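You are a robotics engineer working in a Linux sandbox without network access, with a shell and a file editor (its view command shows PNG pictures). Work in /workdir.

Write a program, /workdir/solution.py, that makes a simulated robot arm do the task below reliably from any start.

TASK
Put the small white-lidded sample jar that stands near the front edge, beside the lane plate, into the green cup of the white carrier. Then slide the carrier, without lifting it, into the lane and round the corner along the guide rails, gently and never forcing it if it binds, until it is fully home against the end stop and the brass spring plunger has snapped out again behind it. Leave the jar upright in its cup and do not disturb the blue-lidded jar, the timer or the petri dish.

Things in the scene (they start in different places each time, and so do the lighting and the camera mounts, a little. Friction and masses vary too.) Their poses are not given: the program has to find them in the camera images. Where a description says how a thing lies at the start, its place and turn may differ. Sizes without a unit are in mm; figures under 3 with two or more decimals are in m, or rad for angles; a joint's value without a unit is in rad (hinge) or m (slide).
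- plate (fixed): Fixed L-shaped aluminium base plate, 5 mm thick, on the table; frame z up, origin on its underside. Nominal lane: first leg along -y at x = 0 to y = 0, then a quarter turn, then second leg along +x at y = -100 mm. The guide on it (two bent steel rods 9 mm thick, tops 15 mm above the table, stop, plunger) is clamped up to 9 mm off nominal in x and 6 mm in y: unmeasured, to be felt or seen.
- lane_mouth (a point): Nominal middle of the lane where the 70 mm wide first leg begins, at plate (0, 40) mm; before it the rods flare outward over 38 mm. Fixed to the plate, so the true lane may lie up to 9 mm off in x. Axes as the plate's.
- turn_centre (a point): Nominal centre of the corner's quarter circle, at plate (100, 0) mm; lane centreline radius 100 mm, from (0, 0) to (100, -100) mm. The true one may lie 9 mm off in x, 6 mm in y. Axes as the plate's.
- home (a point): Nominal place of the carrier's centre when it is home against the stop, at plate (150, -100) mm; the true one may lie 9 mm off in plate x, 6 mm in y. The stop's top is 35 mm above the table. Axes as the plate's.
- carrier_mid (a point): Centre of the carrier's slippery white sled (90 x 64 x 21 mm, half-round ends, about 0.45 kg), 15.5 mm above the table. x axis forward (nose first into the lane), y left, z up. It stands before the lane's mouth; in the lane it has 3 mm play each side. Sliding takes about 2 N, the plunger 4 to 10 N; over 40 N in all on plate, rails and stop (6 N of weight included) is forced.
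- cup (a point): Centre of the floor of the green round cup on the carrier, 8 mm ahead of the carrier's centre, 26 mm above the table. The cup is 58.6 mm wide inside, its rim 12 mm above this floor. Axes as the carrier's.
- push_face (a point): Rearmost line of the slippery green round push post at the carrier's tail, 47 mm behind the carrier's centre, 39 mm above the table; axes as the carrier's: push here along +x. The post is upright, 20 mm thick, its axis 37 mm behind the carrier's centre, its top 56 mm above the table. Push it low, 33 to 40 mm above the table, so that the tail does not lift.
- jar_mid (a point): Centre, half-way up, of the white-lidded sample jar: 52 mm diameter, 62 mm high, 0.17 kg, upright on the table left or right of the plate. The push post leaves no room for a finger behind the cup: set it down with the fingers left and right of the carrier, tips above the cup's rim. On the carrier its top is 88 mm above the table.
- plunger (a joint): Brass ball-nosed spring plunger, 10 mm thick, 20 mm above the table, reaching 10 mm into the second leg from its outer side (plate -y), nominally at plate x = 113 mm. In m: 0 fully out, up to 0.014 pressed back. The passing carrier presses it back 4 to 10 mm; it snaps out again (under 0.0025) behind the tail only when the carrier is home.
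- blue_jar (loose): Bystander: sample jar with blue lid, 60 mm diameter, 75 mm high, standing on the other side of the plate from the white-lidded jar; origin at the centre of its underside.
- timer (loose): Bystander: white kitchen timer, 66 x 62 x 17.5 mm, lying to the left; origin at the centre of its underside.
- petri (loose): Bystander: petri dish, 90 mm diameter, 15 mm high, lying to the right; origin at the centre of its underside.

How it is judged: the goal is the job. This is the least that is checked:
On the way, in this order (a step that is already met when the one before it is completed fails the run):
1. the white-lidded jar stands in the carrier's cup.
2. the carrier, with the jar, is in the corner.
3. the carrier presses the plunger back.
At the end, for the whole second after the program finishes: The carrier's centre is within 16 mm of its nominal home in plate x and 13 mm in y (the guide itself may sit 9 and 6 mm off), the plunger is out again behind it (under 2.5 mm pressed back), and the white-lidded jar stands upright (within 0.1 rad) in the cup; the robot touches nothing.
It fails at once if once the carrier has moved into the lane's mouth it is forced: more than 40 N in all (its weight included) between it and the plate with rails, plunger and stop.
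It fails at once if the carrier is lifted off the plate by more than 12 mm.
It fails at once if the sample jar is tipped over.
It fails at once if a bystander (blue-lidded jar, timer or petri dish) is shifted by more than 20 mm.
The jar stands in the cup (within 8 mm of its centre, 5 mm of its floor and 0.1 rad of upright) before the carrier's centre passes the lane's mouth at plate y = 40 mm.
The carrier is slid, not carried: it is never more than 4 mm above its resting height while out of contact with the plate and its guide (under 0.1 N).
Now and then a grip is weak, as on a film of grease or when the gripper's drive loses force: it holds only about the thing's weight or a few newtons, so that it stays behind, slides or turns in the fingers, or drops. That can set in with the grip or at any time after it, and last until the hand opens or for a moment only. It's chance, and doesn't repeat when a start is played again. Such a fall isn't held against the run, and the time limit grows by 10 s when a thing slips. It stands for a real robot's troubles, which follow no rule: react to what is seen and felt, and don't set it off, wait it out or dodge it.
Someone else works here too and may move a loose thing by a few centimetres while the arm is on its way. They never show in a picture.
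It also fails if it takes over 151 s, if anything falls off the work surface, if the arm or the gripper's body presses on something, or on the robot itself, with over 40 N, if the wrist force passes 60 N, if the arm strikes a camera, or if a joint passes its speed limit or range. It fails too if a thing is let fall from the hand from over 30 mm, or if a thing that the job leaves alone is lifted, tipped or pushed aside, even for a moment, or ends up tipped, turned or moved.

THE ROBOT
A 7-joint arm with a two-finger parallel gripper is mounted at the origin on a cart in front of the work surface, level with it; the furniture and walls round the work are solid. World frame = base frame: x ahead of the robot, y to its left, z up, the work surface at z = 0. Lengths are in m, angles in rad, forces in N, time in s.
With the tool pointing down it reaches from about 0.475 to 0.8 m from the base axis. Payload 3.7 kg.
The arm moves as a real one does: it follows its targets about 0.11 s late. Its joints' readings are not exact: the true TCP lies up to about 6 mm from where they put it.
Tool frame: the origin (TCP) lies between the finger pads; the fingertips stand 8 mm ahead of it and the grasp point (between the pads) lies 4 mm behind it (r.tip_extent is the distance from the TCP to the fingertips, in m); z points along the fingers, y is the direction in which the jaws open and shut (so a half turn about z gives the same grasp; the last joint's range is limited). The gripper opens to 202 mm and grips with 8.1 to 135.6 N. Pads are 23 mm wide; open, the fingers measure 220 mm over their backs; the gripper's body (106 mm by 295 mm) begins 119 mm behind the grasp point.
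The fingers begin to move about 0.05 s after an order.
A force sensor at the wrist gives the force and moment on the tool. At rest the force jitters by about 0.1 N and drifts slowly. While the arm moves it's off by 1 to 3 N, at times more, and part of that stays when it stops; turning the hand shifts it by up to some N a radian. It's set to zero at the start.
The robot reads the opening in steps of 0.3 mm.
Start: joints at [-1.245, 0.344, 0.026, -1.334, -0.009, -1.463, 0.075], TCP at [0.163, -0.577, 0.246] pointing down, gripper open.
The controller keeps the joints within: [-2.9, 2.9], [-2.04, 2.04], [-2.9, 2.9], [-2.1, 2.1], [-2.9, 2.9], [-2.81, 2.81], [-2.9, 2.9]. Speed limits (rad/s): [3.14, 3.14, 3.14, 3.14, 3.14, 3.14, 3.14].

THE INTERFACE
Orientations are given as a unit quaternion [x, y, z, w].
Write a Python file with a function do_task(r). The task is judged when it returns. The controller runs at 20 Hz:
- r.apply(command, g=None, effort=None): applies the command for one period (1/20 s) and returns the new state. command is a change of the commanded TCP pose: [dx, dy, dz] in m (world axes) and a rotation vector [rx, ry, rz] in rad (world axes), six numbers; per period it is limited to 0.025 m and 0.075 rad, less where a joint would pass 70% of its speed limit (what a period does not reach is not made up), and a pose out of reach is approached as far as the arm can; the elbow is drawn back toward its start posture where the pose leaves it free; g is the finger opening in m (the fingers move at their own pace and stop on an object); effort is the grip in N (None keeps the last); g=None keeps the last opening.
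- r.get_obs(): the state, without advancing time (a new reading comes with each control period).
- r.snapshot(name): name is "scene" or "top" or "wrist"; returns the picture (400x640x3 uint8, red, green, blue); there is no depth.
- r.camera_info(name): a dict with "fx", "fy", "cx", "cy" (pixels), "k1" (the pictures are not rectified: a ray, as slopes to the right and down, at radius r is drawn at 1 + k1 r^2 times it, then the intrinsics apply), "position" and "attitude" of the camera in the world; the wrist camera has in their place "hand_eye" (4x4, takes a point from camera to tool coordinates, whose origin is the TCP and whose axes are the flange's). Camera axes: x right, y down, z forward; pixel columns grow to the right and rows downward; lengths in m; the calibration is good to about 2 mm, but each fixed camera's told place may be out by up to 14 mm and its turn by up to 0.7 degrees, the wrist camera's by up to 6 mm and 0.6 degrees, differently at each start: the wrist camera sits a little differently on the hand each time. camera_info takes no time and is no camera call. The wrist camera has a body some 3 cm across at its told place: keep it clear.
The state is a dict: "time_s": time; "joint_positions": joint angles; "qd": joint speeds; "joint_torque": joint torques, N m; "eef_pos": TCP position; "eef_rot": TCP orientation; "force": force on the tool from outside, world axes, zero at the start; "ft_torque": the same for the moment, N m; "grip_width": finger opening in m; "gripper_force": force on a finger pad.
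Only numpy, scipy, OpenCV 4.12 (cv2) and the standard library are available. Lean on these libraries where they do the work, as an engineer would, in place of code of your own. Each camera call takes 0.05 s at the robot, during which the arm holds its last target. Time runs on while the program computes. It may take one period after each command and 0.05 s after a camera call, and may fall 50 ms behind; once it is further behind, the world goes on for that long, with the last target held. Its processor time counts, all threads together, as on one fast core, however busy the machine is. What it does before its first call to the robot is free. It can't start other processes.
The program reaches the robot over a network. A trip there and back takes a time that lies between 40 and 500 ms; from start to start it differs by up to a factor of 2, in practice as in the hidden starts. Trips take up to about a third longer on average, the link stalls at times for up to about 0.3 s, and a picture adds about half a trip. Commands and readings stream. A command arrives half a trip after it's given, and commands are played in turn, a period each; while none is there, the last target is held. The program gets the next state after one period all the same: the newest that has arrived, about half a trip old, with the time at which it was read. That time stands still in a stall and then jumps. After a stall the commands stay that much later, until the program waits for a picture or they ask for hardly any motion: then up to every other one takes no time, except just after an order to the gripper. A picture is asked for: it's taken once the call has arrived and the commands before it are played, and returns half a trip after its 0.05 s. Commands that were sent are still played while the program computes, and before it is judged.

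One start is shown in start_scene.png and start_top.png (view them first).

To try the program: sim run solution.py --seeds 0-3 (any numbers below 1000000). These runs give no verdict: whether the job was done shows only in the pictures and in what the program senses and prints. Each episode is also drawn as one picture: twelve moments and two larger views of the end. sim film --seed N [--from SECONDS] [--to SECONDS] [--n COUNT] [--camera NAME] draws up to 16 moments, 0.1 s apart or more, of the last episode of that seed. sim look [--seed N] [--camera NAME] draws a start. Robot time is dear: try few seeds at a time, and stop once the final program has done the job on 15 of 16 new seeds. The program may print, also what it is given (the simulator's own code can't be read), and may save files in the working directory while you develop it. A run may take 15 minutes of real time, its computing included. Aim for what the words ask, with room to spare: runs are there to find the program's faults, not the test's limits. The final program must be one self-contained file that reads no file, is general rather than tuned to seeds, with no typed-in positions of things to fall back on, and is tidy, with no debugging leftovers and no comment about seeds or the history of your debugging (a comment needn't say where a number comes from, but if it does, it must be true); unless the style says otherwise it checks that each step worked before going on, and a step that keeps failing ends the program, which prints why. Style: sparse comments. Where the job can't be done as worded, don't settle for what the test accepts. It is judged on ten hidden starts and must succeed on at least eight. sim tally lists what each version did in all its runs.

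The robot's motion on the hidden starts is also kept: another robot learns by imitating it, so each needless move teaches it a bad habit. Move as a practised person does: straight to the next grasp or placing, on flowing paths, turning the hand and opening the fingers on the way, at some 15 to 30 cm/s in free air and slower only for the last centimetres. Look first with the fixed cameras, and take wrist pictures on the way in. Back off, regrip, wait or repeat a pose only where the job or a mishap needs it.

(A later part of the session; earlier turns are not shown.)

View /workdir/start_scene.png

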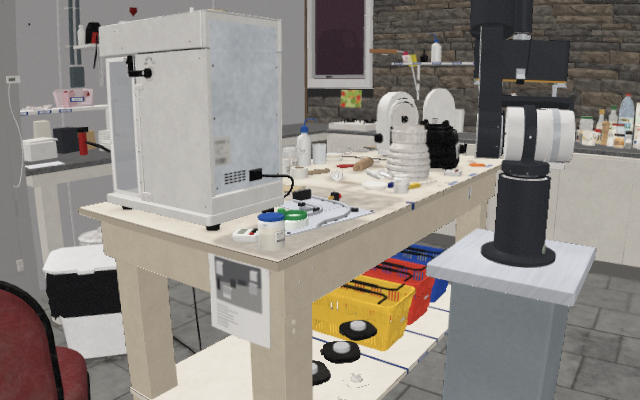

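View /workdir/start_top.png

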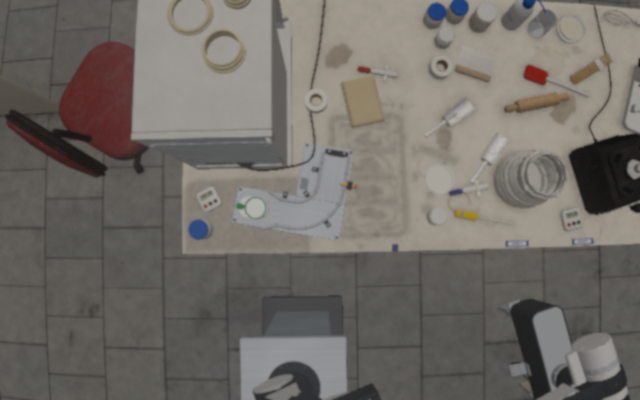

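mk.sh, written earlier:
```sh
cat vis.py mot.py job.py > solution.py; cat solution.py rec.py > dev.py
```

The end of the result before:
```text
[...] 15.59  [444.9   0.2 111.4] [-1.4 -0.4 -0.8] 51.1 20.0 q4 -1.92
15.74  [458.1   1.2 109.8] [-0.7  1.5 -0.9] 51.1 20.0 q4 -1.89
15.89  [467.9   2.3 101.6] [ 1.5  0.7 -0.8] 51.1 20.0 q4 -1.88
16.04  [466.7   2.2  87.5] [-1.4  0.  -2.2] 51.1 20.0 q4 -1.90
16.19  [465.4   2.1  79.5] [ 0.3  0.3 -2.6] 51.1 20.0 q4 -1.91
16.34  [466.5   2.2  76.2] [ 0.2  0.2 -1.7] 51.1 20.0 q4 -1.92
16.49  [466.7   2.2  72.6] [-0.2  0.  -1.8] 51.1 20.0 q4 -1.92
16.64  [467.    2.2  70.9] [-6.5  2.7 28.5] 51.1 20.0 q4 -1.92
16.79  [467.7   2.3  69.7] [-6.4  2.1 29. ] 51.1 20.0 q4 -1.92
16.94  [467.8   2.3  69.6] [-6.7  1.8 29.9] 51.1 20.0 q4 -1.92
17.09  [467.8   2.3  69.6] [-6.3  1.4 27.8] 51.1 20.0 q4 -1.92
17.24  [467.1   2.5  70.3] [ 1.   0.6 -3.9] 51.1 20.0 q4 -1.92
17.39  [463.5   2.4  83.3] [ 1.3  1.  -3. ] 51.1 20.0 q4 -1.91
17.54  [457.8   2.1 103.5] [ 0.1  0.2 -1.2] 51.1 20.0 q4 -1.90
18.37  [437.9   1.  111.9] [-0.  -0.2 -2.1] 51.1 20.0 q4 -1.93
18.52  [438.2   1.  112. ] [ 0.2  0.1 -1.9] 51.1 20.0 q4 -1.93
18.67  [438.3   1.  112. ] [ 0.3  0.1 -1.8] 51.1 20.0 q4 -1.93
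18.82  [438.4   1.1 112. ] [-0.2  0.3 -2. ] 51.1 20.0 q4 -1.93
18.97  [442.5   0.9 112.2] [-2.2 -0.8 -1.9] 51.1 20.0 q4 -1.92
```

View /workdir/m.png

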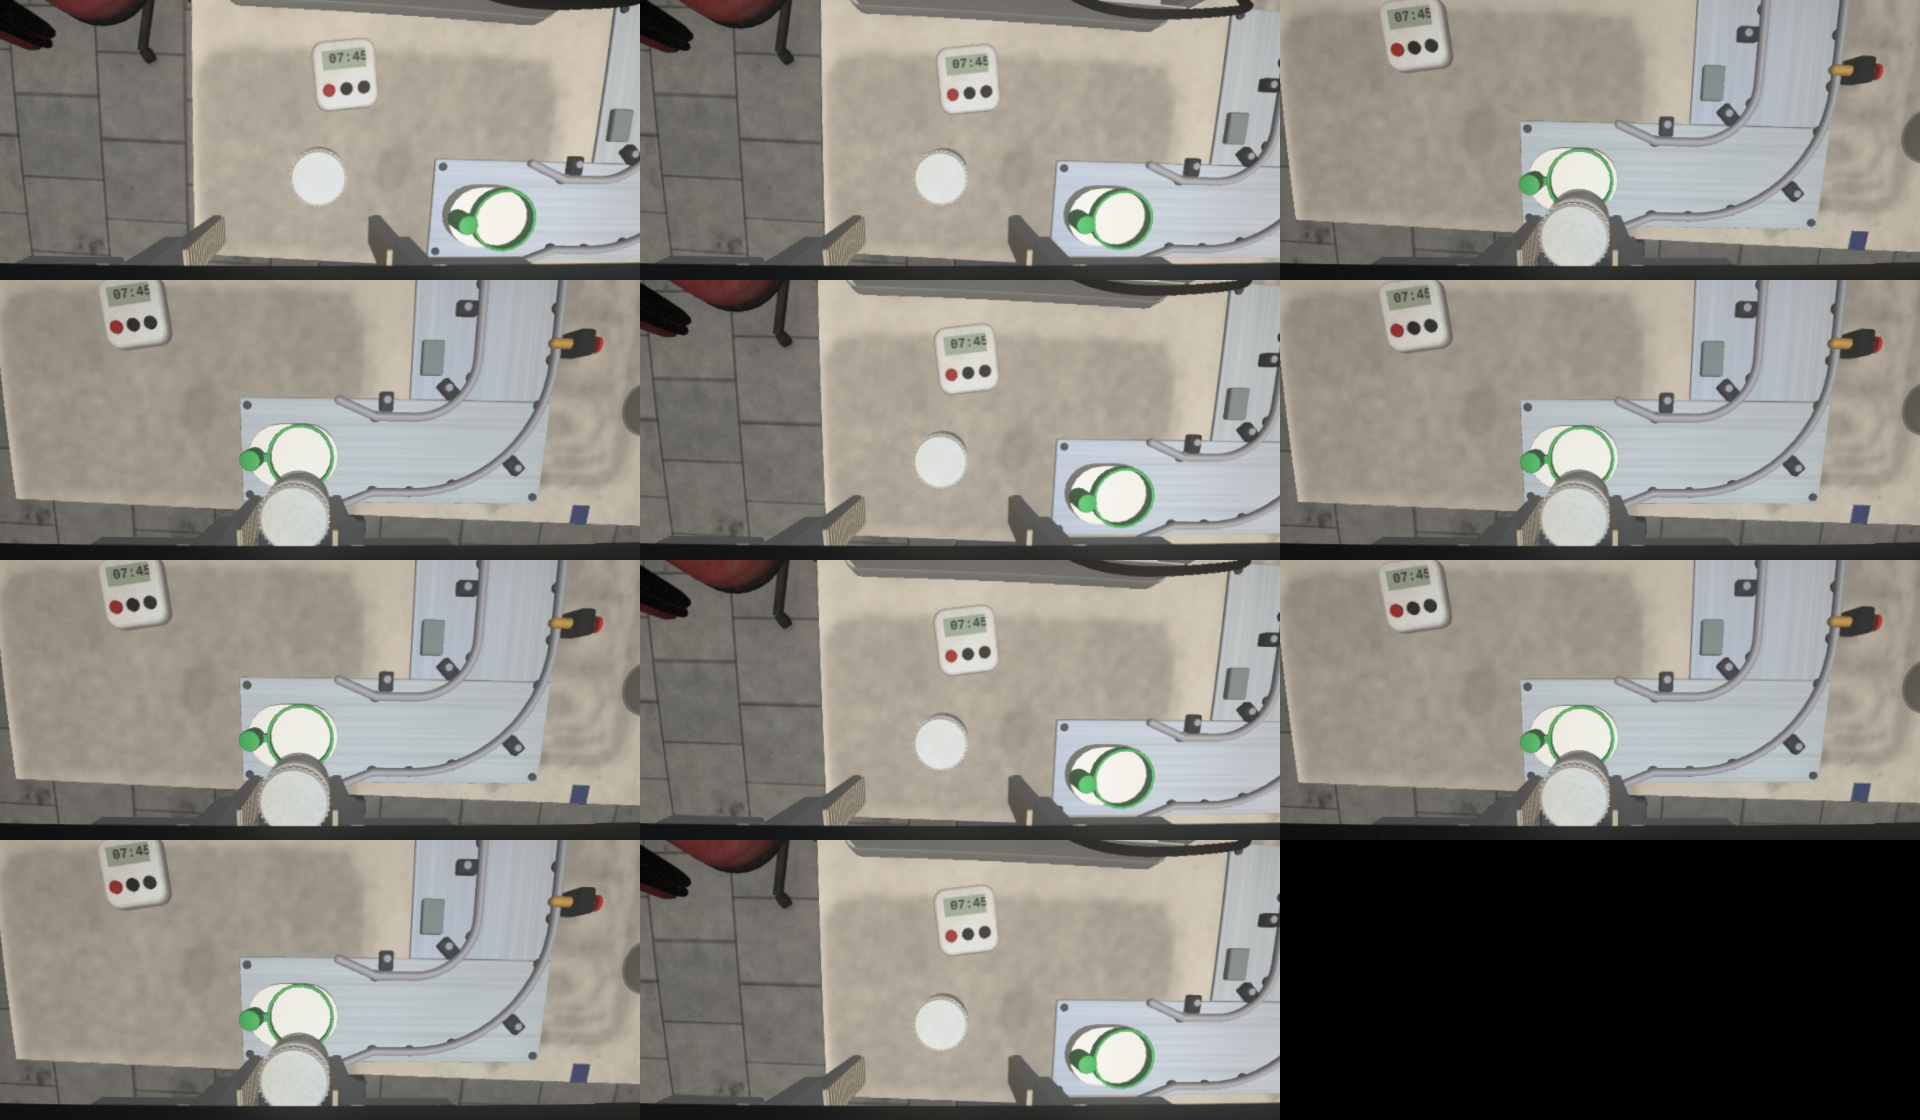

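```bash
cd /workdir; cat > t6.py <<'E'
from lv import *
import sys
out=[]
for k in sys.argv[1:]:
  V,L=views(k); n=0
  for v,o in V[:6]:
    p=o['eef_pos']; held=o['grip_width']<.06; j=fit_jar(v,p-.046*UP if held else p*[1,1,0],.02 if held else .08)
    if j is None: print(k,None); continue
    print(k,held,(j-(p-.046*UP)*held)*1e3)
    if n<4:
      n+=1; c=v.project(j+.062*UP).astype(int)-50
      z=cv2.resize(v.image[c[1]:c[1]+100,c[0]:c[0]+100,::-1],None,fx=4.5,fy=4.5,interpolation=cv2.INTER_CUBIC).clip(0,255).astype(np.uint8)
      for q in (v.project(j+.062*UP+LID_RADIUS*direction(np.linspace(0,6.28,40)))-c+.5)*4.5: cv2.circle(z,q.astype(int),1,(0,0,255),-1)
      out.append(z)
cv2.imwrite('m.png',np.vstack([np.hstack(out[i:i+4]) for i in range(0,len(out)-3,4)]))
E
python3 t6.py 473287 488260 504070; cp m.png m2.png; python3 show.py 488260 3.5 17.5 4
```

View /workdir/m2.png

```text
473287 False [505.6 191.3   2.3]
473287 False [506.7 190.2   2.1]
473287 True [ 2.  -0.7  5.7]
473287 True [ 2.  -1.1  9.3]
473287 False [504.2 190.9   2.8]
473287 True [ 1.2 -1.1  6.6]
488260 False [ 444.8 -427.2   13.9]
488260 False [ 440.8 -426.5   -0.8]
488260 True [ 4.  -2.4 15.1]
488260 True [-1.3 -2.1 20.6]
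488260 False [ 435.8 -425.7   -1. ]
488260 True [ 2.7 -2.4 14.3]
504070 False [482.6 182.7  -0.2]
504070 False [482.9 183.4   0.5]
504070 True [ 0.9 -0.  -0.5]
504070 True [-1.9  0.4 -4.8]
504070 False [553.7 -45.7  25. ]
504070 False [ 662.  -283.2   25.4]
3.71  [ 451.  -444.6  112.9] [-0.6  1.  -0.1] 111.9 0.0 q4 -1.64
3.91  [ 450.9 -444.6  112.9] [-0.7  1.2  0.2] 111.9 0.0 q4 -1.64
4.11  [ 450.9 -444.6  112.9] [-0.6  1.2 -0.1] 111.9 0.0 q4 -1.64
4.31  [ 450.9 -444.5  112.9] [-0.4  0.8  0. ] 111.9 0.0 q4 -1.64
4.51  [ 449.2 -438.6  112. ] [-0.1  0.8  2.1] 111.9 0.0 q4 -1.65
4.71  [ 445.1 -427.3   97.6] [-0.8  1.1  0.7] 111.9 0.0 q4 -1.70
4.91  [ 444.4 -426.9   74. ] [0.9 1.2 1.6] 111.9 0.0 q4 -1.72
5.11  [ 444.5 -427.    60.7] [-0.7  0.8 -0.5] 111.9 0.0 q4 -1.73
5.31  [ 444.3 -426.8   58.8] [-0.2  1.4  0.3] 99.0 0.0 q4 -1.73
5.51  [ 444.8 -427.3   59.2] [-0.5  0.8  0.1] 58.3 0.0 q4 -1.73
5.71  [ 445.5 -425.5   59.6] [-1.4  6.2  7.2] 48.8 23.0 q4 -1.73
5.91  [ 445.2 -426.1   59.4] [0.  4.5 3.9] 49.1 8.4 q4 -1.73
6.11  [ 445.1 -426.5   59.2] [-0.   5.1  4.8] 49.1 8.4 q4 -1.72
6.31  [ 444.9 -427.1   59.3] [0.5 3.8 1.6] 49.1 8.1 q4 -1.72
6.51  [ 443.6 -427.2   65.6] [-1.5  0.7 -0.9] 48.5 8.6 q4 -1.71
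6.71  [ 446.5 -418.5   91.6] [-1.1 -1.2 -0. ] 2.9 0.0 q4 -1.70
6.91  [ 453.4 -386.9  110.3] [ 1.  -0.6  0.4] 0.6 0.0 q4 -1.72
7.11  [ 460.4 -334.1  112.6] [-0.3  3.8  2.7] 0.6 0.0 q4 -1.79
7.31  [ 462.5 -319.   111.9] [-0.2  1.2  0.4] 33.3 0.0 q4 -1.81
7.51  [ 462.5 -322.3  113.3] [-0.   1.2 -0. ] 74.9 0.0 q4 -1.81
7.71  [ 458.6 -330.8  118.6] [-0.3  3.1 -0.5] 109.6 0.0 q4 -1.79
7.91  [ 443.6 -362.9  123.4] [1.  1.9 0.7] 111.9 0.0 q4 -1.75
8.90  [ 413.7 -424.2  124.9] [-0.1  0.8  0.1] 111.9 0.0 q4 -1.68
9.10  [ 413.8 -424.2  124.9] [-0.4  0.7 -0. ] 111.9 0.0 q4 -1.68
9.30  [ 413.8 -424.1  124.8] [-0.4  0.7  0.1] 111.9 0.0 q4 -1.68
9.50  [ 413.9 -424.2  124.7] [-0.8  0.6  0.3] 111.9 0.0 q4 -1.68
9.70  [ 419.  -424.6  119.3] [-1.5  1.   0.9] 111.9 0.0 q4 -1.68
9.90  [ 437.1 -426.7   97.8] [ 1.9 -0.3  0.1] 111.9 0.0 q4 -1.68
10.10  [ 441.1 -426.5   69. ] [-0.1  1.2 -1.7] 111.9 0.0 q4 -1.70
10.30  [ 440.6 -425.9   51. ] [-0.1  1.2 -0.9] 111.9 0.0 q4 -1.72
10.50  [ 440.8 -426.5   46.1] [-0.3  1.1 -0.2] 111.9 0.0 q4 -1.73
10.70  [ 440.8 -426.5   46.1] [-0.5  0.9 -0.1] 79.2 0.0 q4 -1.73
10.90  [ 440.8 -426.4   46.1] [-0.7  1.2  1.5] 51.1 20.0 q4 -1.73
11.10  [ 440.8 -426.5   46.1] [-1.8  2.5  3.2] 51.1 20.0 q4 -1.72
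11.30  [ 440.9 -426.5   46.1] [-2.6  3.4  4.6] 51.1 20.0 q4 -1.72
11.50  [ 440.9 -426.5   46.1] [-2.7  3.6  5. ] 51.1 20.0 q4 -1.72
11.70  [ 440.9 -426.4   46.8] [-0.3  0.6 -3.6] 51.1 20.0 q4 -1.72
11.90  [ 440.9 -423.8   64.4] [-1.2  0.6 -2.1] 51.1 20.0 q4 -1.71
12.10  [ 444.8 -410.6   96.1] [-0.2 -1.1 -0.3] 51.1 20.0 q4 -1.70
12.30  [ 451.2 -375.7  112.2] [-0.1 -0.3 -0.1] 51.1 20.0 q4 -1.73
12.50  [ 458.9 -322.2  112.9] [-0.3  1.4  0.4] 51.1 20.0 q4 -1.80
12.70  [ 468.4 -266.7  112.6] [ 0.1  0.8 -1.8] 51.1 20.0 q4 -1.86
12.90  [ 478.  -211.7  112.6] [-0.6  1.1 -1.2] 51.1 20.0 q4 -1.91
13.10  [ 487.6 -156.7  112.6] [ 0.   0.8 -0.8] 51.1 20.0 q4 -1.95
13.30  [ 497.3 -101.7  112.6] [ 0.8  2.2 -0.2] 51.1 20.0 q4 -1.97
13.50  [506.9 -46.8 112.7] [ 0.3  2.  -1.6] 51.1 20.0 q4 -1.98
13.70  [516.8   8.2 113. ] [ 0.8  3.2 -0.9] 51.1 20.0 q4 -1.97
13.90  [526.1  60.  113.3] [-0.1  1.7 -2.6] 51.1 20.0 q4 -1.95
14.98  [534.3 103.7 111.9] [-0.1  1.2 -2. ] 51.1 20.0 q4 -1.91
15.18  [534.4 103.7 112. ] [-0.2  1.2 -1.7] 51.1 20.0 q4 -1.91
15.38  [534.3 103.8 112. ] [-0.1  0.7 -1.6] 51.1 20.0 q4 -1.91
15.58  [536.2 104.  111.7] [-1.1  1.4 -2.3] 51.1 20.0 q4 -1.90
15.78  [549.4 103.6 107.5] [ 0.9  0.3 -0.1] 51.1 20.0 q4 -1.88
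15.98  [554.  103.8  88.7] [-0.6  1.9 -0.6] 51.1 20.0 q4 -1.89
16.18  [552.6 102.8  72.1] [-0.3 -0.1 -1.8] 51.1 20.0 q4 -1.91
16.38  [554.4 102.8  70.7] [-11.8   0.7  33.9] 51.1 20.1 q4 -1.91
16.58  [556.3 102.6  67. ] [-9.2 -0.2 32.7] 51.1 20.0 q4 -1.91
16.78  [557.8 102.5  63.5] [-7.  -0.  33.4] 51.1 20.0 q4 -1.91
16.98  [557.9 102.5  63.1] [-1.9 -0.9 20.2] 51.1 20.0 q4 -1.91
17.18  [551.3 102.8  69. ] [ 0.8  0.9 -4.9] 51.1 20.0 q4 -1.90
```

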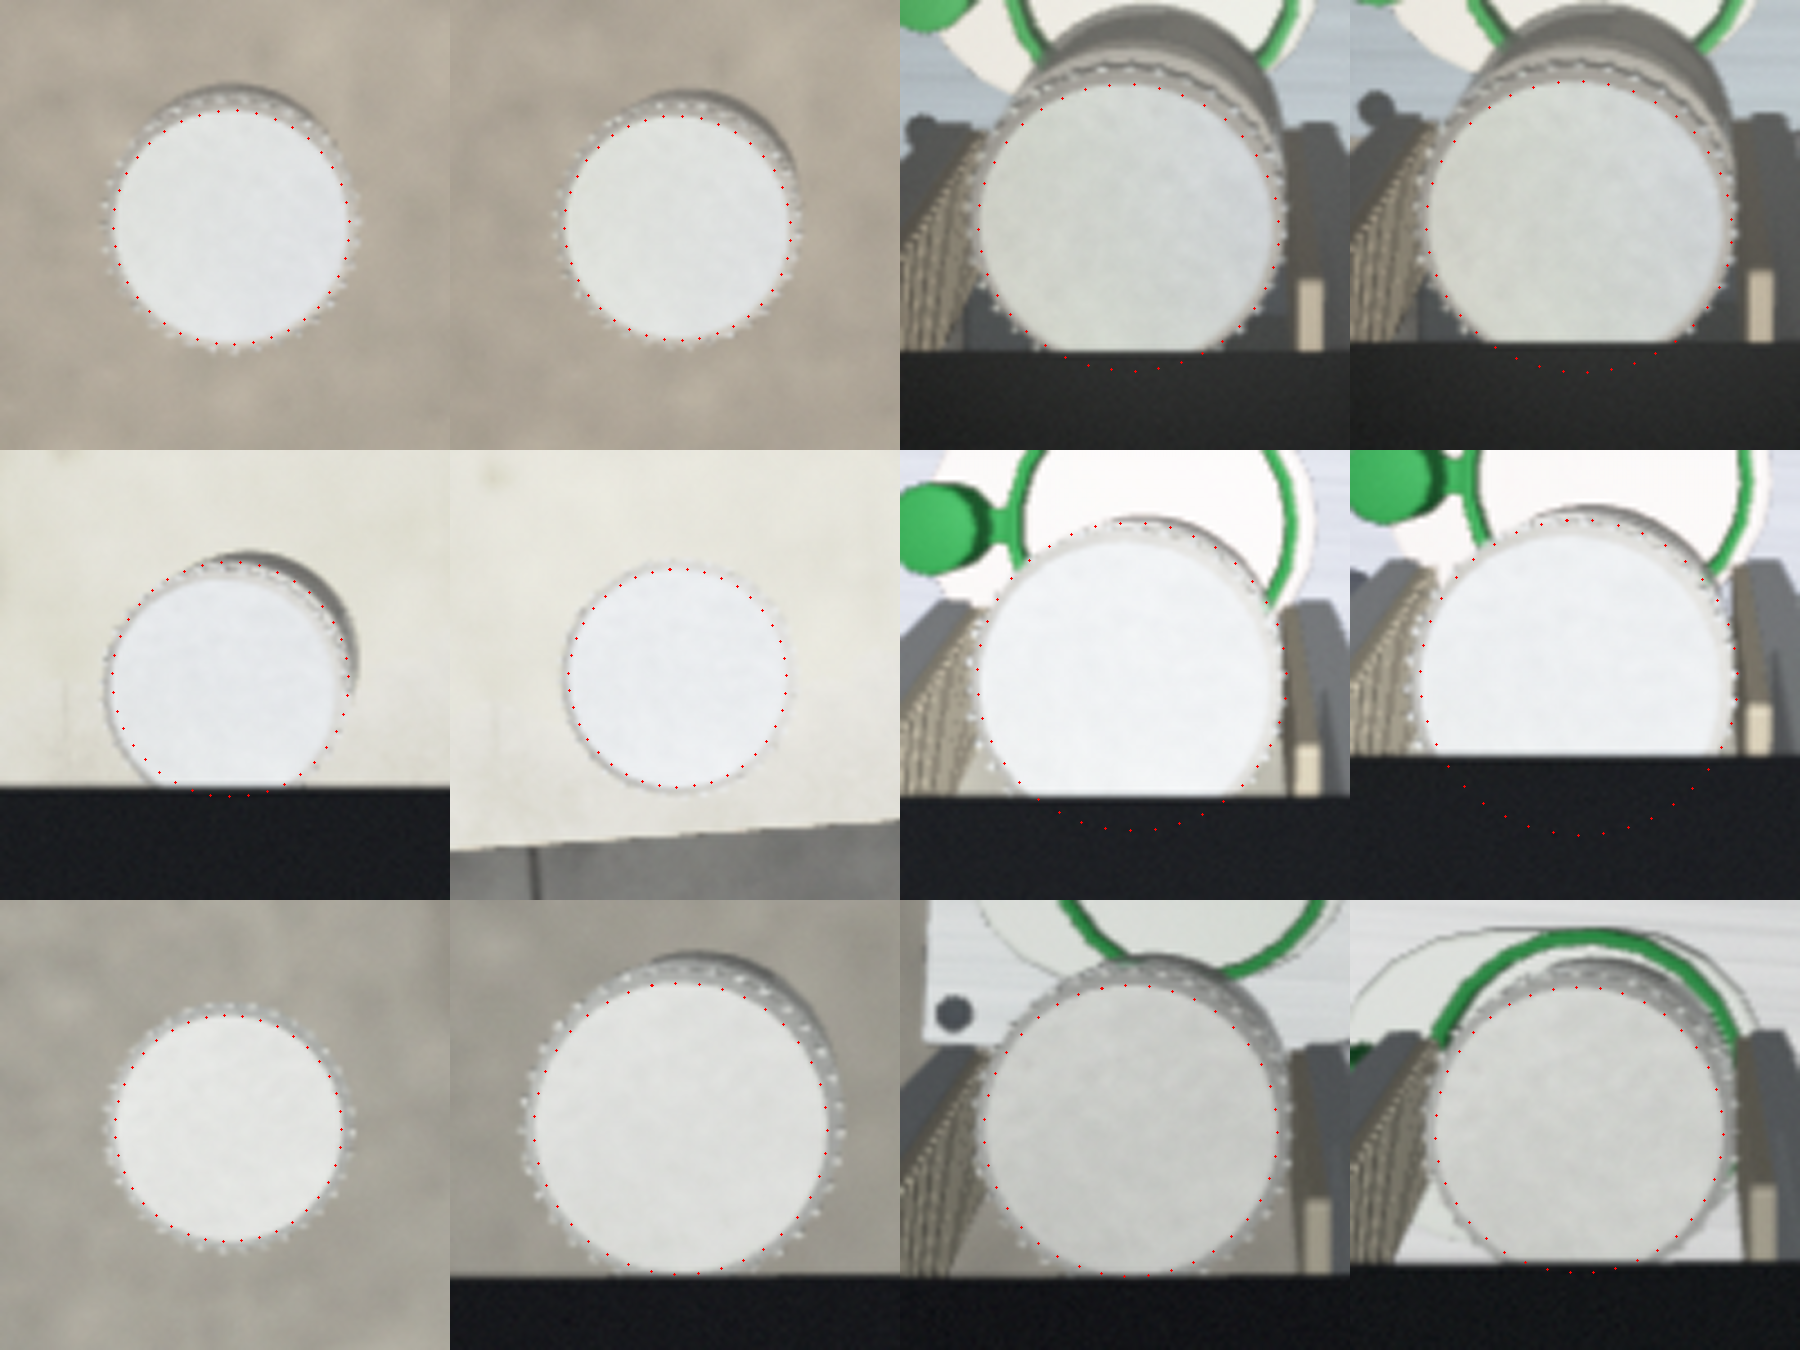

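```bash
cd /workdir; python3 - <<'E'
s=open('vis.py').read()
a=s.index("def fit_jar"); b=s.index("def plunger_depth")
s=s[:a]+'''def fit_jar(view, near, within, height_known=True):
    """The jar's foot, from the rim of its lid: the first edge on each spoke from the plain middle."""
    step = max(0.0015, within / 120)
    score, grid = lid_scores(view, near, within + 0.03, within + 0.03, step)
    score[np.linalg.norm(grid - near, axis=2) > within] = 0
    if score.max() < 0.4:
        return None
    centre = grid[peak(score)] + JAR_HEIGHT * UP
    out = direction(np.linspace(0, 2 * np.pi, 90, endpoint=False))
    spokes = centre + out[:, None] * np.arange(0.016, 0.029, 0.0002)[:, None]
    pixels = view.project(spokes)
    fall = -gaussian_filter1d(view.sample(pixels).mean(2), 2, axis=1, order=1, mode="nearest")
    edge = (fall > 0.6) & (fall >= np.roll(fall, -1, axis=1)) & view.shows(pixels)
    rays = (spokes[np.arange(len(out)), edge.argmax(1)] - view.pos)[edge.any(1)]

    def misfit(x):
        rim = view.pos + rays * (x[2] - view.pos[2]) / rays[:, 2:]
        prior = (x[2] - centre[2]) * (10 if height_known else 0.01)
        return np.r_[np.linalg.norm(rim - x, axis=1) - LID_RADIUS, prior]

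    fit = least_squares(misfit, centre, loss="soft_l1", f_scale=0.0002, x_scale=0.001, gtol=None, ftol=1e-4)
    return fit.x - JAR_HEIGHT * UP if np.sum(np.abs(fit.fun) < 0.001) > 0.45 * len(out) else None


'''+s[b:]
s=s.replace("""        seen = ((pixels > 3) & (pixels < np.array(view.image.shape[1::-1]) - 4)).all(1)
""","""        seen = view.shows(pixels)
""").replace("""    def sample(self""","""    def shows(self, pixels):
        return ((pixels > 2) & (pixels < np.array(self.image.shape[1::-1]) - 3)).all(-1)

    def sample(self""")
open('vis.py','w').write(s)
s=open('mot.py').read()
s=s.replace("""        self.pos, self.rot = self.measured()
        return view._replace(rot=self.rot.as_matrix() @ view.rot, pos=self.pos + self.rot.apply(view.pos))""","""        clear = view.image[:int(view.project(BODY_EDGE)[:, 1].min()) - 1]
        self.pos, self.rot = self.measured()
        return View(clear, self.wrist, self.rot.as_matrix() @ view.rot, self.pos + self.rot.apply(view.pos))""")
open('mot.py','w').write(s)
s=open('job.py').read()
s=s.replace('''        """TCP position from which the wrist camera sees `place` past the fingers."""
        return flat(place) - 0.03 * direction(self.carrier.yaw + np.pi / 2) + height * UP
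''','''        """TCP position from which the wrist camera sees `place` past the fingers."""
        return flat(place) - 0.035 * direction(self.carrier.yaw + np.pi / 2) + height * UP

    def camera_over(self, place, height=HOVER_HEIGHT):
        return flat(place - self.along_carrier.apply(self.arm.mount[1])) + height * UP
''')
s=s.replace("self.viewpoint(rough)]","self.camera_over(rough)]").replace("self.viewpoint(jar, HOVER","self.camera_over(jar, HOVER").replace("self.viewpoint(self.jar, 0.125)","self.camera_over(self.jar, 0.125)")
s=s.replace("""        self.find_jar()
        self.free_spot""","""        self.find_jar(on_table=True)
        self.free_spot""").replace("            self.find_jar()\n","            self.find_jar(on_table=False)\n").replace("def find_jar(self):","def find_jar(self, on_table):")
s=s.replace("flat(self.jar), 0.08)","flat(self.jar), 0.08, on_table)").replace("/ 2 * UP, 0.25)","/ 2 * UP, 0.25, height_known=False)")
s=s.replace("flat(jar - arm.pos)) < 0.09","flat(self.camera_over(jar) - arm.pos)) < 0.075")
a=s.index("        if self.holds_jar() and arm.state"); b=s.index("        return self.holds_jar()\n\n    def carry")
s=s[:a]+s[b:]
s=s.replace("""                slip = foot - arm.pos - hang
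                hang = hang + (slip @ across) * across + (abs(slip[2]) > 0.004) * slip * UP
""","""                hang = hang + ((foot - arm.pos) @ across) * across
""").replace("goal = place - hang","goal = place - hang + 0.0005 * UP")
open('job.py','w').write(s)
E
sed -i 's/View(im,i,R@h.rot/View(im[:int(h.project(BODY_EDGE)[:,1].min())-1],i,R@h.rot/' lv.py
sed -i 's/    print(k,held,(j-(p-.046\*UP)\*held)\*1e3)/    print(k,held,(j-(p-.046*UP)*held)*1e3,(fit_jar(v,j,.02,False)-j)*1e3)/' t6.py; python3 t6.py 473287 488260 504070; sh mk.sh; sim run dev.py --seeds 27
```

```text
473287 False [505.4 191.4   0. ] [ 0.1 -0.   1.1]
473287 False [506.5 190.4   0. ] [ 0.1 -0.1  0.5]
473287 True [0.7 0.  0. ] [ 0.5 -0.2  2.2]
473287 True [-0.3  0.2  0. ] [ 0.9 -0.3  4.4]
473287 False [504.  191.3   0. ] [ 0.2 -0.1  1.1]
473287 True [-0.7  0.1  0. ] [ 0.3 -0.1  1.4]
488260 False [ 440.6 -423.7   -0. ] [-0.   0.  -0.1]
488260 False [ 440.7 -426.5   -0. ] [ 0.   0.  -0.4]
488260 True [0.6 0.  0. ] [ 0.1 -0.1  1.4]
488260 True [-4.6  1.1  0. ] [ 0.5 -0.8  9.9]
488260 False [ 435.8 -425.7   -0. ] [-0.   0.1 -0.8]
488260 True [-0.4  0.2  0. ] [ 0.1 -0.2  1.8]
504070 False [482.6 182.7   0. ] [ 0.  0. -0.]
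504070 False [482.9 183.5   0. ] [-0. -0. -0.]
504070 True [ 1. -0. -0.] [-0.1  0.  -0.7]
504070 True [-1.7  0.  -0. ] [-0.2  0.3 -4.3]
504070 None
504070 None
seed 27: ran (27.26 s, 0.17 s of it while the program computed)
  peaks (forces smoothed over 0.04 s; joint_speed as a share of its limit): {'wrist_N': 9.47, 'joint_speed': 0.25}; upsets: ['sample_jar was moved 32 mm at 2.1 s']
  printed:
      jar-cup [-0.4  0.9  0. ] table z 0.8 lean 0.16 [0.557 0.102 0.027]
      jar-cup [-1.2 -0.6  0. ] table z 0.0 lean 0.16 [ 0.694 -0.125  0.026]
    done: jar in the cup, carrier -0.1 mm from home, plunger 0.6 mm back
    log 488260
    Fjar 4.9 Fpinch 8.0 Fpush 11.1 pad 4.3 q4 -2.00 shares [100, 77, 72, 75, 66, 86, 82]
seed 27 drawn, picture: /workdir/pics/film_7_27.png
1 run
Traceback (most recent call last):
  File "/workdir/t6.py", line 15, in <module>
    cv2.imwrite('m.png',np.vstack([np.hstack(out[i:i+4]) for i in range(0,len(out)-3,4)]))
                                   ~~~~~~~~~^^^^^^^^^^^^
ValueError: all the input array dimensions except for the concatenation axis must match exactly, but along dimension 0, the array at index 0 has size 450 and the array at index 2 has size 328
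```

```bash
cd /workdir; python3 show.py 488260 8 30 4 | cut -c1-70; cp dev.py jam.py; echo "HOME+=0.13; TRIES=1" >> jam.py; sim run jam.py --seeds 0; cp m.png m2.png; python3 show.py 504070 20 40 2 | tail -42
```

View /workdir/pics/film_7_27.png

```text
8.01  [498.5 -70.8 112.2] [ 0.6  1.3 -1.8] 51.1 20.0 q4 -2.00
8.21  [507.5 -15.9 112.5] [-0.2  2.3 -2. ] 51.1 20.0 q4 -2.00
8.41  [517.1  38.6 112.7] [ 0.2  1.  -1.5] 51.1 20.0 q4 -1.98
9.47  [529.1 104.  111.8] [-0.2  0.8 -1.3] 51.1 20.0 q4 -1.93
9.67  [529.1 104.1 111.8] [-0.2  0.9 -1.6] 51.1 20.0 q4 -1.93
9.87  [529.1 104.2 111.8] [-0.4  0.8 -1.3] 51.1 20.0 q4 -1.93
10.07  [529.2 104.4 111.7] [-0.5  1.  -1.4] 51.1 20.0 q4 -1.93
10.27  [536.9 104.1 111.3] [-1.4  1.4 -0.3] 51.1 20.0 q4 -1.91
10.47  [555.5 103.6 106.8] [ 1.1  1.3 -0.6] 51.1 20.0 q4 -1.87
10.67  [557.5 103.1  92.2] [-0.2  0.4 -2.5] 51.1 20.0 q4 -1.88
10.87  [556.8 102.4  84. ] [-0.2  0.4 -1.6] 51.1 20.0 q4 -1.89
11.07  [557.4 102.9  79.6] [-0.5  1.5 -1.8] 51.1 20.0 q4 -1.89
11.27  [557.3 102.9  74.5] [-0.1  1.5 -1.6] 51.1 20.0 q4 -1.89
11.47  [556.6 102.7  72.2] [-0.1  0.9 -1.8] 51.1 20.0 q4 -1.89
11.67  [556.7 102.8  72.3] [-0.4  0.9 -1.7] 51.1 20.0 q4 -1.89
12.66  [557.4 103.   72.6] [-0.3  0.7 -0.1] 111.9 0.0 q4 -1.88
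12.86  [557.4 103.   72.6] [-0.5  0.8  0.2] 111.9 0.0 q4 -1.88
13.06  [557.3 103.   72.6] [-0.4  0.7 -0.1] 111.9 0.0 q4 -1.88
13.26  [556.8 106.3  71.5] [-0.9  0.8  1.1] 111.9 0.0 q4 -1.88
13.46  [557.7 112.2  56.6] [0.8 1.3 1. ] 111.9 0.0 q4 -1.90
13.66  [555.7 110.9  37.3] [0.4 1.6 0.3] 111.9 0.0 q4 -1.91
13.86  [556.5 110.7  27.9] [ 0.1  0.4 -0.8] 111.9 0.0 q4 -1.92
14.06  [556.1 110.8  26.4] [-0.4  0.8 -0. ] 99.0 0.0 q4 -1.92
14.26  [556.  110.9  26.4] [-1.3  0.7 -0.3] 91.6 12.0 q4 -1.92
14.46  [556.1 110.9  26.4] [-2.6  0.6  0.3] 91.6 12.0 q4 -1.92
14.66  [556.3 111.   26.4] [-2.1  0.6 -1. ] 91.6 12.0 q4 -1.92
14.86  [556.4 111.   26.4] [-1.7  1.5 -2.5] 91.6 12.0 q4 -1.92
15.06  [556.7 107.4  26.5] [-0.3  3.9 -2.5] 91.6 12.0 q4 -1.92
15.26  [556.9  96.3  26.4] [-0.1  3.2 -2.1] 91.6 12.0 q4 -1.92
15.46  [557.4  84.7  26.5] [ 0.3  1.  -6.8] 91.6 12.0 q4 -1.92
15.66  [558.5  74.5  26.5] [-1.1  1.2 -6.6] 91.6 12.0 q4 -1.92
15.86  [559.9  64.4  26.5] [-0.4  1.2 -7.1] 91.6 12.0 q4 -1.92
16.06  [560.6  54.8  26.5] [-0.8  1.8 -3.7] 91.6 12.0 q4 -1.92
16.26  [559.2  45.1  26.5] [-0.3  1.2 -5. ] 91.6 12.0 q4 -1.92
16.46  [557.2  34.9  26.5] [-0.5  2.3 -5.9] 91.6 12.0 q4 -1.93
16.66  [556.   24.9  26.9] [-0.2  0.1  0.4] 96.1 0.0 q4 -1.93
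16.86  [554.4  14.3  32.4] [ 0.5  3.1 -2.7] 103.9 1.2 q4 -1.93
17.06  [553.3   2.6  44.6] [-0.6  2.7  0.1] 103.9 1.2 q4 -1.91
17.26  [552.5  -7.9  52.5] [1.2 5.  0.4] 103.9 1.3 q4 -1.90
17.46  [550.8 -19.3  53.1] [-0.2  4.1  0.2] 103.9 1.3 q4 -1.92
17.66  [550.8 -29.6  53.1] [-0.8  3.4  0.4] 103.9 1.4 q4 -1.94
17.86  [552.3 -39.4  53. ] [-1.3  4.5 -1.3] 104.2 1.5 q4 -1.96
18.06  [554.4 -49.1  52.9] [ 1.3  4.  -1.7] 104.2 1.6 q4 -1.96
18.26  [557.1 -58.5  52.6] [-0.6  5.1  0.8] 104.2 1.9 q4 -1.96
18.46  [560.6 -67.8  52.5] [-1.7  4.7 -0. ] 104.2 1.5 q4 -1.96
18.66  [565.9 -76.9  53. ] [-1.4  3.5 -0.9] 104.2 1.5 q4 -1.94
18.86  [571.6 -85.1  52.9] [-2.4  3.5 -1.4] 104.2 1.5 q4 -1.93
19.06  [578.4 -92.6  52.9] [-2.   4.8 -0.5] 104.2 1.5 q4 -1.90
19.26  [585.7 -99.3  52.9] [-2.4  4.3 -1.3] 104.2 1.5 q4 -1.88
19.46  [ 593.6 -105.3   52.8] [-4.3  5.2 -0.8] 104.2 1.5 q4 -1.85
19.66  [ 601.  -109.9   52.8] [-3.6  3.4  0.8] 104.2 1.6 q4 -1.82
19.86  [ 607.4 -113.3   52.8] [-3.2  4.8 -0.8] 104.2 1.6 q4 -1.79
20.06  [ 612.9 -115.5   52.8] [-3.7  3.8  0.4] 104.2 1.7 q4 -1.76
20.26  [ 617.9 -117.2   52.6] [-7.   5.2  2.5] 104.2 3.2 q4 -1.74
20.46  [ 621.9 -118.2   52.1] [-8.8  5.5  2.2] 104.2 4.1 q4 -1.72
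20.66  [ 628.7 -120.6   52.3] [-5.   3.7  0.5] 104.2 2.5 q4 -1.69
20.86  [ 635.2 -122.4   52.4] [-7.   1.4 -0.2] 104.2 2.7 q4 -1.66
21.06  [ 641.2 -123.6   52.3] [-7.8  1.9  1.1] 104.2 3.0 q4 -1.64
21.26  [ 646.7 -124.5   52.3] [-8.4  1.5  2.3] 104.2 3.2 q4 -1.62
21.46  [ 652.7 -125.2   52.3] [-8.7  3.2  1.8] 104.2 3.2 q4 -1.60
21.66  [ 658.7 -125.7   52.3] [-7.4  3.8  1.8] 104.2 3.2 q4 -1.59
21.86  [ 665.  -126.3   52.4] [-6.4  3.   1.2] 104.2 2.8 q4 -1.57
22.06  [ 671.6 -127.1   52.5] [-6.6  2.8  0.7] 104.2 2.3 q4 -1.55
22.26  [ 679.5 -127.8   52.7] [-4.5  2.4  0.1] 104.2 1.8 q4 -1.53
22.46  [ 684.9 -128.3   52.7] [-5.   1.8  1.3] 104.2 1.6 q4 -1.51
22.66  [ 686.5 -128.8   52.4] [-5.2  1.4  2. ] 104.2 1.9 q4 -1.51
22.86  [ 687.3 -128.7   52.3] [-5.4  1.1  1.8] 104.2 1.9 q4 -1.50
23.06  [ 688.1 -128.6   52.3] [-5.4  1.   1.4] 104.2 1.9 q4 -1.50
23.26  [ 688.9 -128.5   52.3] [-5.   1.3  1.8] 104.2 1.9 q4 -1.50
23.46  [ 689.6 -128.5   52.3] [-5.2  1.7  2.2] 104.2 2.0 q4 -1.50
23.66  [ 689.8 -128.5   52.2] [-6.9  1.7  2.7] 104.2 2.8 q4 -1.49
23.86  [ 689.9 -128.5   52. ] [-8.   2.2  3.2] 104.2 3.3 q4 -1.49
24.06  [ 689.9 -128.5   51.8] [-9.   1.8  3.8] 104.2 3.9 q4 -1.49
24.26  [ 692.7 -128.8   52.5] [-0.5  1.2  1.2] 110.8 0.4 q4 -1.49
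24.46  [ 689.9 -128.4   58.1] [-1.1  1.  -1.6] 111.9 0.0 q4 -1.49
24.66  [ 686.3 -127.4   86.5] [-1.7  0.8  0.3] 111.9 0.0 q4 -1.46
24.86  [ 686.7 -135.8  116.7] [-2.1  1.2  2.9] 111.9 0.0 q4 -1.42
seed 0: ran (27.16 s, 0.16 s of it while the program computed)
  peaks (forces smoothed over 0.04 s; joint_speed as a share of its limit): {'wrist_N': 21.69, 'joint_speed': 0.25}
  printed:
      jar-cup [ 0.2 -0.1 -0. ] table z -0.6 lean 0.16 [ 0.553 -0.043  0.025]
      jar-cup [ 0.4  0.1 -0. ] table z -0.5 lean 0.16 [ 0.659 -0.284  0.025]
    the carrier binds: 129.7 mm from home, plunger 0.4 mm back
    stopped: the carrier does not go home without forcing
    log 504070
    Fjar 5.5 Fpinch 8.0 Fpush 23.4 pad 9.8 q4 -2.05 shares [97, 82, 77, 81, 72, 87, 81]
seed 0 drawn, picture: /workdir/pics/film_8_0.png
1 run
20.60  [ 554.6 -249.2   51.3] [-2.3  0.5 -0.6] 104.2 1.4 q4 -1.82
20.70  [ 558.3 -252.7   51.3] [-2.7  0.9 -1.4] 104.2 1.6 q4 -1.80
20.80  [ 562.1 -255.8   51.3] [-4.1 -0.2  0.3] 104.2 1.5 q4 -1.78
20.90  [ 566.1 -259.    51.3] [-3.8  0.3 -1.2] 104.2 1.6 q4 -1.76
21.00  [ 570.2 -261.8   51.2] [-4.9 -0.3  0.2] 104.2 1.5 q4 -1.74
21.10  [ 574.4 -264.6   51.2] [-3.  -0.2  0.2] 104.2 1.5 q4 -1.72
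21.20  [ 578.8 -266.9   51.2] [-3.8 -0.6  1.2] 104.2 1.6 q4 -1.70
21.30  [ 583.4 -269.1   51.2] [-4.4  0.1 -0.5] 104.2 1.9 q4 -1.68
21.40  [ 586.6 -269.8   50.8] [-8.3  2.8  2.4] 104.2 3.7 q4 -1.66
21.50  [ 590.9 -271.4   50.6] [-7.6  0.8  1.2] 104.2 3.1 q4 -1.64
21.60  [ 596.7 -273.7   50.9] [-4.6 -0.6 -0.4] 104.2 1.8 q4 -1.61
21.70  [ 601.6 -276.    50.9] [-7.1 -2.8 -0.7] 104.2 2.5 q4 -1.59
21.80  [ 607.  -277.7   51. ] [-6.7 -2.   0.2] 104.2 2.7 q4 -1.57
21.90  [ 612.2 -278.2   50.9] [-7.2 -1.3  1.2] 104.2 2.8 q4 -1.56
22.00  [ 617.1 -278.9   50.9] [-7.4 -0.4  1.6] 104.2 2.8 q4 -1.54
22.10  [ 622.1 -279.9   51. ] [-6.7 -1.2  1.7] 104.2 2.8 q4 -1.53
22.20  [ 627.1 -280.9   51. ] [-6.6 -0.1  0.3] 104.2 2.7 q4 -1.52
22.30  [ 632.2 -282.    51. ] [-5.6  0.3  0.2] 104.2 2.3 q4 -1.50
22.40  [ 637.7 -283.4   51.1] [-5.6 -0.2 -0.3] 104.2 1.9 q4 -1.49
22.50  [ 643.7 -284.9   51.3] [-4.5 -1.5 -0.7] 104.2 1.4 q4 -1.47
22.60  [ 649.3 -286.3   51.4] [-4.8 -1.8 -0.8] 103.9 1.2 q4 -1.45
22.70  [ 654.2 -287.8   51.4] [-4.1 -2.2 -0.6] 103.9 1.2 q4 -1.44
22.80  [ 654.9 -288.    50.6] [-16.2   0.6   6.4] 104.2 7.5 q4 -1.42
22.90  [ 655.7 -288.4   49.6] [-21.6   2.5   8.5] 105.6 9.8 q4 -1.41
23.00  [ 659.9 -289.8   49.3] [-21.5   1.2   8.6] 114.2 9.7 q4 -1.40
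23.10  [ 664.9 -291.2   49.5] [-20.8   1.7   8.7] 124.6 9.6 q4 -1.38
23.20  [ 669.6 -292.6   49.5] [-21.6   1.6   8.6] 134.6 9.7 q4 -1.37
23.30  [ 674.3 -294.    49.5] [-20.4   1.3   9.6] 144.4 9.6 q4 -1.35
23.40  [ 678.5 -295.1   49.8] [-19.3   0.7   9.1] 153.3 9.6 q4 -1.34
23.50  [ 679.2 -295.4   49.8] [-19.    2.2   9.3] 154.7 9.5 q4 -1.33
23.60  [ 675.3 -294.3   49. ] [-17.6   0.8   6.1] 146.4 9.3 q4 -1.34
23.70  [ 666.8 -292.1   47.9] [-20.2   0.3   1.4] 128.6 9.1 q4 -1.37
23.80  [ 659.4 -290.    47.5] [-5.4 -1.7 -3. ] 114.2 2.1 q4 -1.39
23.90  [ 657.7 -288.8   49.5] [-1.3 -2.4 -0.3] 112.2 0.0 q4 -1.41
24.00  [ 656.3 -288.5   50.7] [-2.1 -2.8 -0.4] 111.9 0.0 q4 -1.42
24.10  [ 656.  -288.8   51.2] [-1.3 -2.9 -0.6] 111.9 0.0 q4 -1.42
24.20  [ 655.5 -288.8   51.6] [-1.2 -2.9 -1.1] 111.9 0.0 q4 -1.42
24.30  [ 654.2 -288.3   54.6] [-0.6 -3.1 -2. ] 111.9 0.0 q4 -1.42
24.40  [ 651.8 -287.1   62.7] [-2.2 -2.5 -2.6] 111.9 0.0 q4 -1.41
24.50  [ 651.3 -286.9   77.8] [-2.  -4.1 -1.7] 111.9 0.0 q4 -1.40
24.60  [ 652.  -287.8   96.3] [-1.3 -2.   2. ] 111.9 0.0 q4 -1.37
24.70  [ 651.7 -291.9  111.9] [-1.9 -1.7  1.2] 111.9 0.0 q4 -1.35
```

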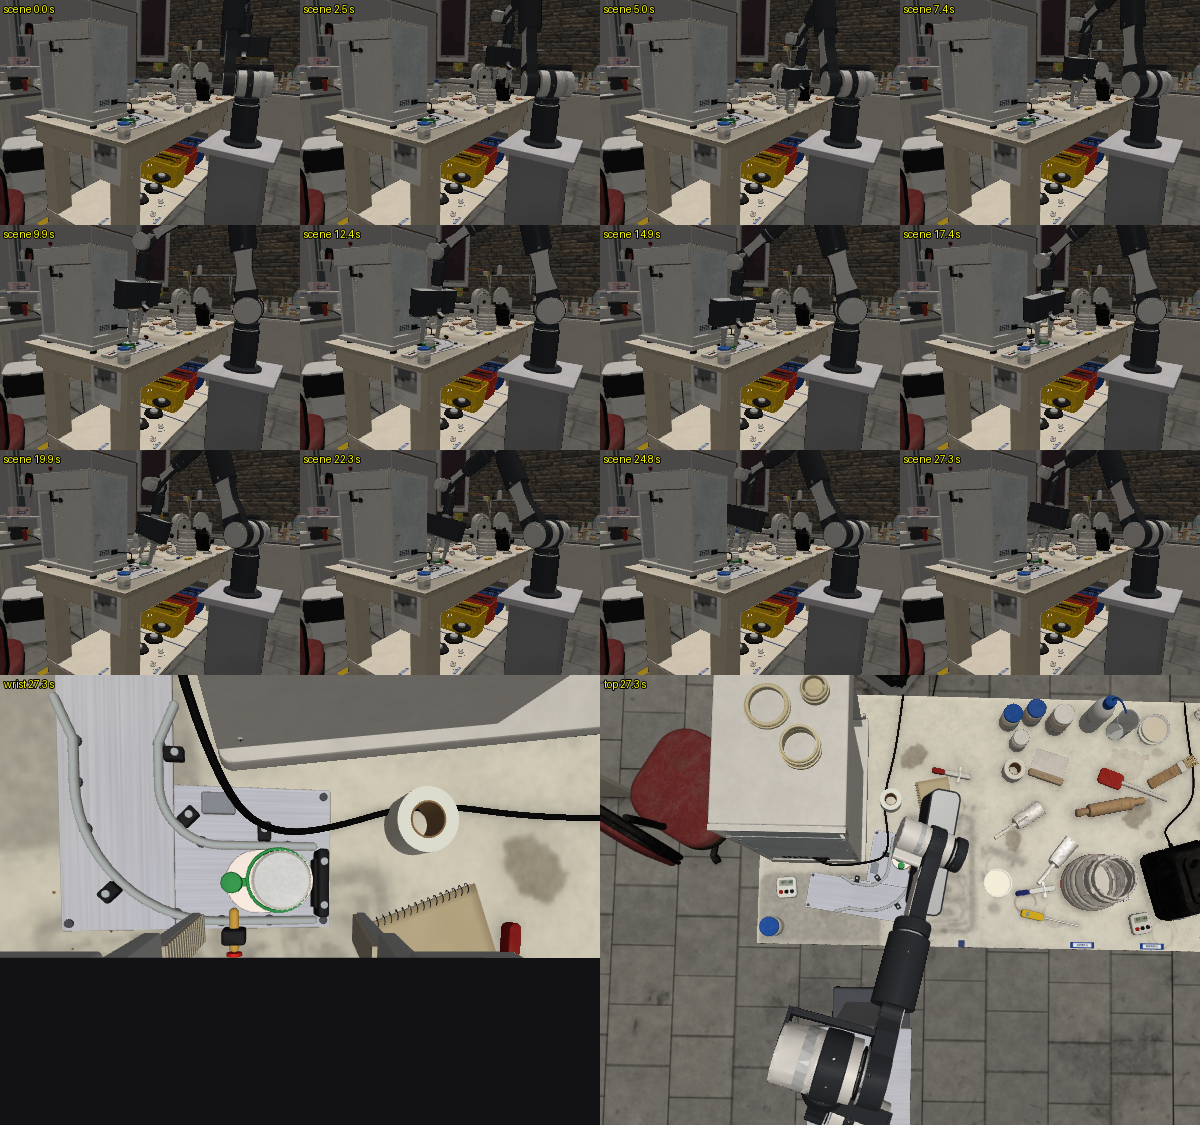

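```bash
cd /workdir; python3 - <<'E'
s=open('job.py').read()
s=s.replace("JAR_EFFORT, PINCH_EFFORT, PUSH_EFFORT = 20.0, 12.0, 9.0","JAR_EFFORT = 20.0\nSLIDE_EFFORT = 8.5  # so low that the pushing finger gives way if the carrier binds")
s=s.replace("""            grip = (0.0, PINCH_EFFORT) if s < PINCH_END else (PUSH_OPENING, PUSH_EFFORT)
            arm.step(*self.slide_pose(s, start), *grip)""","""            arm.step(*self.slide_pose(s, start), 0.0 if s < PINCH_END else PUSH_OPENING, SLIDE_EFFORT)""").replace("PINCH_EFFORT","SLIDE_EFFORT")
s=s.replace("PINCH_END = -0.030","PINCH_END, PINCH_SINK = -0.030, 0.0012")
s=s.replace("""        height = PINCH_TIP_HEIGHT + pushing * (PUSH_TIP_HEIGHT - PINCH_TIP_HEIGHT)
""","""        sink = np.interp(s - start, [0, 0.01, 0.09], [0, PINCH_SINK / 3, PINCH_SINK])
        height = (1 - pushing) * (PINCH_TIP_HEIGHT - sink) + pushing * PUSH_TIP_HEIGHT
""").replace("""so that it cannot slew.
        Then the hand opens and leans back, which lifts that finger above the end stop.""","""so that it cannot slew,
        and the hand sinks a little to leave its weight on the plate. Then the hand opens and leans
        back, which lifts that finger above the end stop.""")
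open('job.py','w').write(s)
s=open('rec.py').read()
s=s.replace("print('Fjar'","Z=np.array([l[3]['force'][2] for l in R.L])[(abs(W-.092)<.002)&(G>4)]; print('pinchFz',Z.size and np.percentile(Z,[5,50,95]).round(1),'Fjar'")
open('rec.py','w').write(s)
E
sh mk.sh; sim run dev.py --seeds 100-105
```

```text
seed 100: ran (26.24 s, 0.17 s of it while the program computed)
  peaks (forces smoothed over 0.04 s; joint_speed as a share of its limit): {'wrist_N': 9.22, 'joint_speed': 0.25}
  printed:
      jar-cup [ 0.1 -0.7 -0. ] table z -1.2 lean 0.16 [0.562 0.05  0.025]
      jar-cup [ 0.7 -0.1  0. ] table z -2.2 lean 0.16 [ 0.672 -0.195  0.024]
    done: jar in the cup, carrier -0.1 mm from home, plunger 0.4 mm back
    log 468432
    pinchFz [1.6 6.9 8.2] Fjar 4.5 Fpinch 10.4 Fpush 7.8 pad 3.3 q4 -2.06 shares [95, 79, 81, 74, 65, 82, 76]
seed 101: ran (27.85 s, 0.17 s of it while the program computed)
  peaks (forces smoothed over 0.04 s; joint_speed as a share of its limit): {'wrist_N': 8.79, 'joint_speed': 0.29}
  printed:
      jar-cup [ 0.2 -0.5  0. ] table z -0.6 lean 0.13 [0.515 0.073 0.025]
      jar-cup [ 0.4 -0.3  0. ] table z -1.6 lean 0.13 [ 0.655 -0.14   0.024]
    done: jar in the cup, carrier -0.5 mm from home, plunger 0.6 mm back
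    log 473027
    pinchFz [0.5 1.6 2.4] Fjar 5.1 Fpinch 4.6 Fpush 8.8 pad 3.9 q4 -2.09 shares [98, 78, 79, 79, 60, 79, 77]
seed 102: ran (28.29 s, 0.23 s of it while the program computed)
  peaks (forces smoothed over 0.04 s; joint_speed as a share of its limit): {'wrist_N': 8.59, 'joint_speed': 0.26}; upsets: ['sample_jar was moved 26 mm at 4.0 s']
  printed:
      jar-cup [ 0.5 -0.3  0. ] table z 1.8 lean 0.16 [0.534 0.025 0.028]
      jar-cup [0.2 0.1 0. ] table z 0.9 lean 0.16 [ 0.657 -0.207  0.027]
    done: jar in the cup, carrier -0.1 mm from home, plunger 0.6 mm back
    log 507309
    pinchFz [-0.8  0.4  1. ] Fjar 4.7 Fpinch 3.4 Fpush 8.7 pad 3.9 q4 -2.01 shares [92, 84, 65, 83, 72, 87, 81]
seed 103: ran (58.69 s, 0.32 s of it while the program computed)
  peaks (forces smoothed over 0.04 s; joint_speed as a share of its limit): {'wrist_N': 57.13, 'joint_speed': 0.22}; upsets: ['sample_jar was moved 18 mm at 2.3 s']
  printed:
      jar-cup None table z -0.1 lean 0.07 [ 0.494 -0.021  0.026]
    the jar is not in the cup: looking for it
    the jar caught on the cup
    the jar caught on the cup
    the jar is not in the cup: looking for it
    the jar caught on the cup
      jar-cup [-2.  1.  0.] table z -0.3 lean 0.07 [ 0.489 -0.021  0.026]
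      jar-cup None table z 0.5 lean 0.07 [ 0.666 -0.233  0.027]
    stopped: the jar no longer stands in the cup
    log 481456
    pinchFz [0.5 5.8 7.2] Fjar 60.5 Fpinch 9.3 Fpush 9.1 pad 3.8 q4 -2.00 shares [100, 84, 90, 78, 65, 85, 81, 84, 86, 85, 82, 83, 84, 78, 63, 84, 72]
seed 104: ran (28.55 s, 0.14 s of it while the program computed)
  peaks (forces smoothed over 0.04 s; joint_speed as a share of its limit): {'wrist_N': 10.1, 'joint_speed': 0.35}
  printed:
      jar-cup [-0.3 -0.6 -0. ] table z -0.5 lean 0.07 [ 0.534 -0.012  0.025]
      jar-cup [ 0.5 -0.3  0. ] table z -1.8 lean 0.07 [ 0.642 -0.247  0.024]
    done: jar in the cup, carrier 0.1 mm from home, plunger 0.8 mm back
    log 471427
    pinchFz [1.6 6.6 8.4] Fjar 5.1 Fpinch 11.1 Fpush 9.6 pad 4.0 q4 -2.09 shares [86, 83, 81, 82, 57, 87, 75]
seed 105: ran (33.07 s, 0.23 s of it while the program computed)
  peaks (forces smoothed over 0.04 s; joint_speed as a share of its limit): {'wrist_N': 52.44, 'joint_speed': 0.23}; upsets: ['sample_jar was moved 29 mm at 2.5 s']
  printed:
    the jar caught on the cup
    the jar caught on the cup
    the jar is not in the cup: looking for it
    the jar is not in the cup: looking for it
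    the jar is not in the cup: looking for it
    the jar is not in the cup: looking for it
    stopped: the jar could not be set in the cup
    log 490285
    pinchFz 0 Fjar 54.8 Fpinch 1.5 Fpush 3.6 pad 0.0 q4 -1.98 shares [100, 85, 63, 85, 80]
seed 100 drawn, picture: /workdir/pics/film_14_100.png
seed 101 drawn, picture: /workdir/pics/film_14_101.png
seed 102 drawn, picture: /workdir/pics/film_14_102.png
seed 103 drawn, picture: /workdir/pics/film_14_103.png
seed 104 drawn, picture: /workdir/pics/film_14_104.png
seed 105 drawn, picture: /workdir/pics/film_14_105.png
6 run
```

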